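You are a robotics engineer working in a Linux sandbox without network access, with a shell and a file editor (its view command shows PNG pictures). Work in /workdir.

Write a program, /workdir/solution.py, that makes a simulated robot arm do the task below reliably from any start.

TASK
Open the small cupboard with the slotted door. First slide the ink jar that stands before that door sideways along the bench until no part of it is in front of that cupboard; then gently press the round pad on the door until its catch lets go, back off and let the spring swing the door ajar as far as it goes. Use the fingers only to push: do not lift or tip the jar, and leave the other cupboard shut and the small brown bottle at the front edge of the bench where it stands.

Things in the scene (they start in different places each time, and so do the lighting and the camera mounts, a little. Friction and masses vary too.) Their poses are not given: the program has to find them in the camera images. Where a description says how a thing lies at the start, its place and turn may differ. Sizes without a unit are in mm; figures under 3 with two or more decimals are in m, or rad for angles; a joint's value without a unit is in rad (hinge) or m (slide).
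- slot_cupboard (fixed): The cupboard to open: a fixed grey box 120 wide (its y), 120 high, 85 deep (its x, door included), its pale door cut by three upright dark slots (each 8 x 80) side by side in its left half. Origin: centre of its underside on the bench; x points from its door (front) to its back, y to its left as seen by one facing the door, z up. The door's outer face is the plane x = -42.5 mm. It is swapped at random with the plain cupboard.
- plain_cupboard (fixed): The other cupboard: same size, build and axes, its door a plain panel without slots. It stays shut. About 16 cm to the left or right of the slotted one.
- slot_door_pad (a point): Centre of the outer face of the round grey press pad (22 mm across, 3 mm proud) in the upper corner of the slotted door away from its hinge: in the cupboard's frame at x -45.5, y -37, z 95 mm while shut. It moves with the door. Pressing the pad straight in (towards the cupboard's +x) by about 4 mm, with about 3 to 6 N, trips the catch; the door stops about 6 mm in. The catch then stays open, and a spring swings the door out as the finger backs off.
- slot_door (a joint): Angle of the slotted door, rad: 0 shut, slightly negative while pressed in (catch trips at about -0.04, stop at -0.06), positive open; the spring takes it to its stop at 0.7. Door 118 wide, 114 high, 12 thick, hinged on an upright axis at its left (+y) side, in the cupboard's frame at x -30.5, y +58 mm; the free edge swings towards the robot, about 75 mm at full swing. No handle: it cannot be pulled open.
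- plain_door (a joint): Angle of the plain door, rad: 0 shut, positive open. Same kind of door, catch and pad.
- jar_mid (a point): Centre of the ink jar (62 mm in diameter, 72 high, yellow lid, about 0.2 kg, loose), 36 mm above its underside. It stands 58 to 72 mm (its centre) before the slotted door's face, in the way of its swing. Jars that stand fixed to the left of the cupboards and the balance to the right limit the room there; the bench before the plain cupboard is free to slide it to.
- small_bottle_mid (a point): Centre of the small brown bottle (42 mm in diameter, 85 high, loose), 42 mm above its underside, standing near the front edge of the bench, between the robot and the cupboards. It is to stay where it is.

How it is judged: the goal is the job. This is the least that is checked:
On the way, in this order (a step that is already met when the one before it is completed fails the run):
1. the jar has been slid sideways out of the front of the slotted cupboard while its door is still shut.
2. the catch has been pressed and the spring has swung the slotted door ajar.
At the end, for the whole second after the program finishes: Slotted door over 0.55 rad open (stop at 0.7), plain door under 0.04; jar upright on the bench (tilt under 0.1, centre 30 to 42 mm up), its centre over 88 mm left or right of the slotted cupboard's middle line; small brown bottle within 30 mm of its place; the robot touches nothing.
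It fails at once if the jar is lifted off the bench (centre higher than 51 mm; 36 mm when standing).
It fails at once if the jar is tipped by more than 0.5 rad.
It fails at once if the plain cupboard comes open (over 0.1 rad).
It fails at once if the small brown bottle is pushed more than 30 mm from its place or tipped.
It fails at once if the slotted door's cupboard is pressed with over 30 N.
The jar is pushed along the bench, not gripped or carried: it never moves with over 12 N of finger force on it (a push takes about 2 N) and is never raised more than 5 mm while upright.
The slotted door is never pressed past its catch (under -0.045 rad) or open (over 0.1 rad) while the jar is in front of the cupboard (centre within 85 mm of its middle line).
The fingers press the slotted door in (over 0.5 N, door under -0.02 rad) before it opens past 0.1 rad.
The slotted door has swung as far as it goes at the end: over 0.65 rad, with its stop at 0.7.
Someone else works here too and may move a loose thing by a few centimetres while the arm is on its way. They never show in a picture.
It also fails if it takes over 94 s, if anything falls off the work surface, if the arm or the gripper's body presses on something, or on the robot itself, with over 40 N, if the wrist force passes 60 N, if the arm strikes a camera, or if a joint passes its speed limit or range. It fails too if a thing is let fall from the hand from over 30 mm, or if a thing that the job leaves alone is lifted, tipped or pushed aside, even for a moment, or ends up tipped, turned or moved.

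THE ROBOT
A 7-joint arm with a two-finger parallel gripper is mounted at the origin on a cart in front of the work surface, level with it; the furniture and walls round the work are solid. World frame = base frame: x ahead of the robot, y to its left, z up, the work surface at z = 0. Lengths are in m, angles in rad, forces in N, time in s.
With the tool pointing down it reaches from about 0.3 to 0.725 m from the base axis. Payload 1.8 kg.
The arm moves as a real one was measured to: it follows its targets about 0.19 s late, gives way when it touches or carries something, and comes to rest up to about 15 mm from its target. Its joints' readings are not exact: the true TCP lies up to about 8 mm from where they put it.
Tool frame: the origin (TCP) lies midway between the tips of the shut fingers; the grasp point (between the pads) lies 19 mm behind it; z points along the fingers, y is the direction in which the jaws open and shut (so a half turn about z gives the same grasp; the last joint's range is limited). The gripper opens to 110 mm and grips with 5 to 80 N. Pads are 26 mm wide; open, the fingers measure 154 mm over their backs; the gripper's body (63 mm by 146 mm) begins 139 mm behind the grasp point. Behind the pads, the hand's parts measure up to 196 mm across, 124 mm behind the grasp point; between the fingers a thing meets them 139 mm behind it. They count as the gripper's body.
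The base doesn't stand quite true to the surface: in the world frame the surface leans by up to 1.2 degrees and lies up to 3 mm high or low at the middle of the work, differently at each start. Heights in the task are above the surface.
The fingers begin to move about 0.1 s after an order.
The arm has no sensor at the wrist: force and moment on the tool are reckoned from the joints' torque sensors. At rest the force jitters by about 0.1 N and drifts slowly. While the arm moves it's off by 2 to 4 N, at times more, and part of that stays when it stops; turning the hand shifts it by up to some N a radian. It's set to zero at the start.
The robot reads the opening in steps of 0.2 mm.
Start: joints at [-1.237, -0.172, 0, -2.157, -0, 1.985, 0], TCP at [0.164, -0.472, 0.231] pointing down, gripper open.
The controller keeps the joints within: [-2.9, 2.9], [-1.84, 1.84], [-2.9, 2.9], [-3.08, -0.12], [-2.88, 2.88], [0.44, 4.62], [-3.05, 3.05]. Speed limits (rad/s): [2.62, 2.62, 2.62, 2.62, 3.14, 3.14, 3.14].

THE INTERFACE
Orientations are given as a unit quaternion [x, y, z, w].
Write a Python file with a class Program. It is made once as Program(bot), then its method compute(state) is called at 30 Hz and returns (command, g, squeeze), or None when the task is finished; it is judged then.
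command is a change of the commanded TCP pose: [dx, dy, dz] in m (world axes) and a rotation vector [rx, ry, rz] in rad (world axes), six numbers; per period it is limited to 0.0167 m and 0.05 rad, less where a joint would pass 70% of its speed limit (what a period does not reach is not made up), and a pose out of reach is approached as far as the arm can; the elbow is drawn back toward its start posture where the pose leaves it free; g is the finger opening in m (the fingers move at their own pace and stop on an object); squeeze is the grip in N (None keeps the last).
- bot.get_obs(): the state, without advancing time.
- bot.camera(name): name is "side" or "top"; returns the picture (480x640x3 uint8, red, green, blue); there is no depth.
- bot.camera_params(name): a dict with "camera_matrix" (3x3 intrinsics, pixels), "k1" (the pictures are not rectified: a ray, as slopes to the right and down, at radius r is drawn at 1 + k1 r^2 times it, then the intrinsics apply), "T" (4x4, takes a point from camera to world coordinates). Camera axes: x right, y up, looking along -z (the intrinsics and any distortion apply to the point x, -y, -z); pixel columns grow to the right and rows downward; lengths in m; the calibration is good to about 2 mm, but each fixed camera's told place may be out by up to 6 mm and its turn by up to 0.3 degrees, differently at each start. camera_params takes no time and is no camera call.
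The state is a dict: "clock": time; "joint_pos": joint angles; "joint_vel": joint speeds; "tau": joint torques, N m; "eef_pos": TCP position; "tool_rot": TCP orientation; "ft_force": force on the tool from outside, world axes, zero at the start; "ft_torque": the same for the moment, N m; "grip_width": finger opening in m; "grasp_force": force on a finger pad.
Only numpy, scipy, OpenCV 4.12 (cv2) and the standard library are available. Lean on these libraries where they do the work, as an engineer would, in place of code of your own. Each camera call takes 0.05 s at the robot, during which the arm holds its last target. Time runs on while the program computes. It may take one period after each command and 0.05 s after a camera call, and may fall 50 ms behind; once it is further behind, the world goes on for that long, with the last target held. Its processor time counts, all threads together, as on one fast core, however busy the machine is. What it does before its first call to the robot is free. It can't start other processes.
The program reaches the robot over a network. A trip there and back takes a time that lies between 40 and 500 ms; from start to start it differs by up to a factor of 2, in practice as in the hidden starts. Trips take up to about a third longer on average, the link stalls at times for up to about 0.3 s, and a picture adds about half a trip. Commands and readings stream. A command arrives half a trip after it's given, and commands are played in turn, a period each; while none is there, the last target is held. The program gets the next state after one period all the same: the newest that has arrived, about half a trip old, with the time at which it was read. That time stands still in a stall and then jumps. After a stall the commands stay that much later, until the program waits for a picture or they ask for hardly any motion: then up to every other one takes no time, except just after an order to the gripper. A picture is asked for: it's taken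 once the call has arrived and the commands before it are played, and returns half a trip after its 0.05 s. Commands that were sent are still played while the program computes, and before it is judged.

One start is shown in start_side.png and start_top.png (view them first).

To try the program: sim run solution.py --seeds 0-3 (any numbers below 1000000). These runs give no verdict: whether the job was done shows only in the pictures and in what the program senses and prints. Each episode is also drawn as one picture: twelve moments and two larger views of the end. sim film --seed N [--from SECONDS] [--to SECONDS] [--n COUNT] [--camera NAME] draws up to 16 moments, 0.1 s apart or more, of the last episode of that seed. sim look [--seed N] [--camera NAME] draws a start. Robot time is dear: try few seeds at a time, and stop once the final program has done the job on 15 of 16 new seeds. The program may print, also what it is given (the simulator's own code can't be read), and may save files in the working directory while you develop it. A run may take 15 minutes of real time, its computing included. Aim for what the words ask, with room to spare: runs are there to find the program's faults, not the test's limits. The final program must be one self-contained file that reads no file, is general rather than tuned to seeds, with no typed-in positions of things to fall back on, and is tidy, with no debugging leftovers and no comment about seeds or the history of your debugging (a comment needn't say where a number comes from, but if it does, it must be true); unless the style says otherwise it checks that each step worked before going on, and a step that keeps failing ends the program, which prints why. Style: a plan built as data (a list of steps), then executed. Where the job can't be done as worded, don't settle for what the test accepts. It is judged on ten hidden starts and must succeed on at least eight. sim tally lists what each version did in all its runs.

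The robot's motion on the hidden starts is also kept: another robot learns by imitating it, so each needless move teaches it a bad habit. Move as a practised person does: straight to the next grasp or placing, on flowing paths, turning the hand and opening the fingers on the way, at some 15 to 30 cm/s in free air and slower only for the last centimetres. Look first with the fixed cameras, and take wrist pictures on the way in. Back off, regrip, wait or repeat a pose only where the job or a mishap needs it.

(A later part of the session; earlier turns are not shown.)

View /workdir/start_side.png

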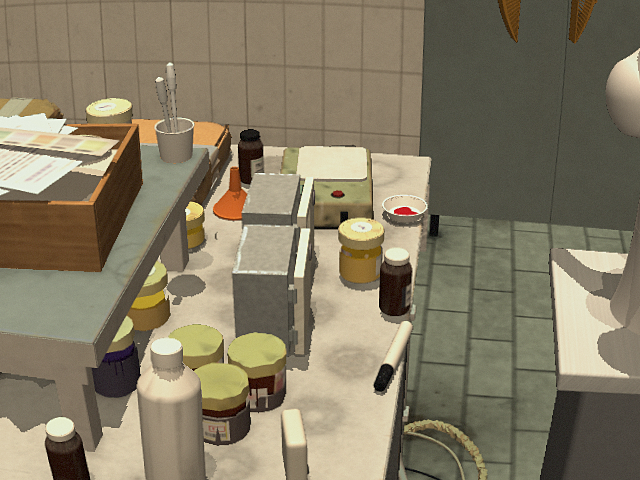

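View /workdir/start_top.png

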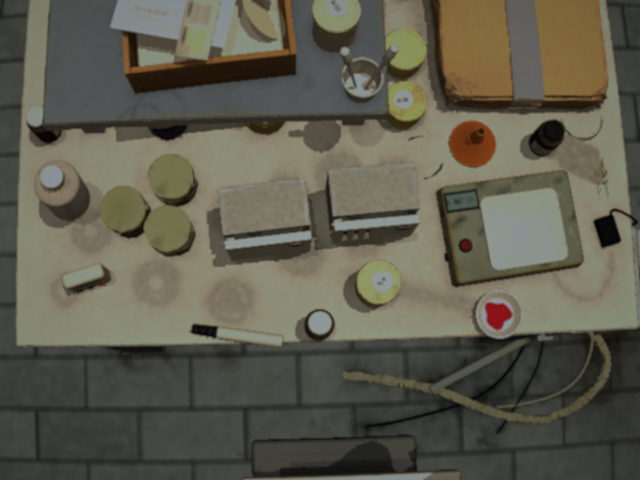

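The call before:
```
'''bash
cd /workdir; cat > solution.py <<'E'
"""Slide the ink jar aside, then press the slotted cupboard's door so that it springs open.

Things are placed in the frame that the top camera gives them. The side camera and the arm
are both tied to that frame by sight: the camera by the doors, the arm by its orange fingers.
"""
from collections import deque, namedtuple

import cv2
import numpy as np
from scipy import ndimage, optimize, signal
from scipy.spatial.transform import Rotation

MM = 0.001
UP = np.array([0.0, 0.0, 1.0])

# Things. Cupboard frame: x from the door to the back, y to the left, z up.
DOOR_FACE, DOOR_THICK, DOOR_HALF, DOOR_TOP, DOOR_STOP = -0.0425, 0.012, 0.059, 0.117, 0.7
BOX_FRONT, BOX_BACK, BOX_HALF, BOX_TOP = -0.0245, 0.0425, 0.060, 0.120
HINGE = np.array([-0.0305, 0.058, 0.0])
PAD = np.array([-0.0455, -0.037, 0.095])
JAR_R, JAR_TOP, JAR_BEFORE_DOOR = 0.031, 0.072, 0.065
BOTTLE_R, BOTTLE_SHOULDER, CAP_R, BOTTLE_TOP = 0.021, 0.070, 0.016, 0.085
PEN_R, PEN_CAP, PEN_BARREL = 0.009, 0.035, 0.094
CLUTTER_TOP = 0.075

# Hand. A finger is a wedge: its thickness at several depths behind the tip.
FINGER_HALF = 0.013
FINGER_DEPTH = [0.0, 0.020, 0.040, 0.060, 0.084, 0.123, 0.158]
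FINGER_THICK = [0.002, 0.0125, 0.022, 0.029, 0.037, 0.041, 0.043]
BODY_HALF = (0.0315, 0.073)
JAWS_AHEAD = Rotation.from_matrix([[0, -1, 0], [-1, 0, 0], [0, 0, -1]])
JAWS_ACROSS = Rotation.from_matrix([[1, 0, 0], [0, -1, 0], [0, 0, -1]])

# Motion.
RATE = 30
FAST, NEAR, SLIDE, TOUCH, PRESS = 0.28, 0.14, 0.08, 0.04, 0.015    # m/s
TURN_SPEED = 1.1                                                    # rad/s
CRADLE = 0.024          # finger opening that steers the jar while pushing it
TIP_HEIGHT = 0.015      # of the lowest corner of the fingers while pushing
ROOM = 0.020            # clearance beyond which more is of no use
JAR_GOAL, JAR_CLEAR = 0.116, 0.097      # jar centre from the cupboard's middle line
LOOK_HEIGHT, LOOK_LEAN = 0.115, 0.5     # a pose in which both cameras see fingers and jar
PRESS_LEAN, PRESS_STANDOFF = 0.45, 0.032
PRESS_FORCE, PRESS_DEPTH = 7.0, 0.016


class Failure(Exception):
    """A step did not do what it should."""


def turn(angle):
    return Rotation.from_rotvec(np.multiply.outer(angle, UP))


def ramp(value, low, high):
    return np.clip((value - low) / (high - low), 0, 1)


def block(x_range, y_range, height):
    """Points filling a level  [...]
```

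View /workdir/pics/a.png

View /workdir/pics/b.png

```text
0
  locate jar_colour [ 7.  14.5  0. ] [0.45 0.59]
  pen t 0.57 True
  slide start [-0.1021  0.0152] room 17.4 [-0.    -0.002  0.014  0.011  0.011  0.145  0.25   0.133  0.12 ]
  t 1.06 0.08 [3.6411 6.1334]
1
  locate jar_colour [-8.5 10.5  0. ] [0.46 0.49]
  pen t 0.58 True
  slide start [-0.115   0.0112] room 19.2 [-0.    -0.     0.014  0.    -0.     0.247  0.25   0.1    0.1  ]
  t 1.03 0.04 [-0.8352 -2.2579]
2
  locate jar_colour [2.5 2.5 0. ] [0.07 0.59]
  pen t 0.58 True
  slide start [-0.1052  0.0027] room 17.2 [-0.001  0.007  0.014  0.006  0.035  0.199  0.252  0.127  0.158]
  t 0.99 0.07 [-3.7101  9.7057]
3
  locate jar_colour [-5. -4.  0.] [0.24 0.45]
  pen t 0.56 True
  slide start [-0.1126 -0.0039] room 15.0 [-0.001 -0.     0.011  0.077 -0.001  0.11   0.25   0.105  0.1  ]
  t 0.98 0.14 [ 0.1453 -1.289 ]
4
  locate jar_colour [ 7.  -3.5  0. ] [0.35 0.35]
  pen t 0.56 True
  slide start [-0.1005 -0.0035] room 16.2 [-0.002 -0.003  0.013  0.04  -0.014  0.127  0.248  0.174  0.123]
  t 0.96 0.09 [-5.7985  1.5035]
5
  locate jar_colour [8.5 3.  0. ] [0.44 0.39]
  pen t 0.56 True
  slide start [-0.0992  0.0034] room 9.9 [-0.     0.013  0.014 -0.127  0.066  0.249  0.5    0.255  0.35 ]
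  t 0.97 0.13 [-0.8676  0.3043]
6
  locate jar_colour [ -6.5 -23.5   0. ] [0.29 0.53]
  pen t 0.56 True
  slide start [-0.1134 -0.0237] room 16.1 [ 0.     0.007  0.014  0.031 -0.022  0.25   0.395  0.1    0.112]
  t 0.96 0.09 [0.525  0.8524]
7
  locate jar_colour [ 0.  -8.5  0. ] [0.38 0.32]
  pen t 0.56 True
  slide start [-0.107  -0.0085] room 19.5 [-0.    -0.     0.014 -0.    -0.     0.25   0.25   0.1    0.101]
  t 0.97 0.04 [-0.0467 -0.8334]
8
  locate jar_colour [  1.  -13.5   0. ] [0.65 0.5 ]
  pen t 0.56 True
  slide start [-0.1073 -0.0135] room 19.7 [-0.    -0.     0.014  0.     0.     0.25   0.25   0.1    0.1  ]
  t 0.98 0.04 [ 1.7148 -3.6302]
9
  locate jar_colour [-1.5 -3.   0. ] [0.6  0.22]
  pen t 0.56 True
  slide start [-0.1092 -0.0029] room 17.1 [ 0.     0.004  0.014 -0.003  0.017  0.165  0.328  0.105  0.122]
  t 0.97 0.06 [ 1.1336 10.3812]
10
  locate jar_colour [ 7. 16.  0.] [0.35 0.32]
  pen t 0.57 True
  slide start [-0.1018  0.0165] room 13.4 [-0.003 -0.003  0.009 -0.11   0.015  0.08   0.248  0.177  0.118]
  t 0.98 0.12 [-1.603  4.321]
11
  locate jar_colour [ 1.5 -8.5  0. ] [0.31 0.53]
  pen t 0.58 True
  slide start [-0.1052 -0.0083] room 19.1 [-0.    -0.001  0.014  0.003  0.004  0.249  0.249  0.109  0.107]
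  t 0.99 0.05 [-14.7744   0.2591]
```

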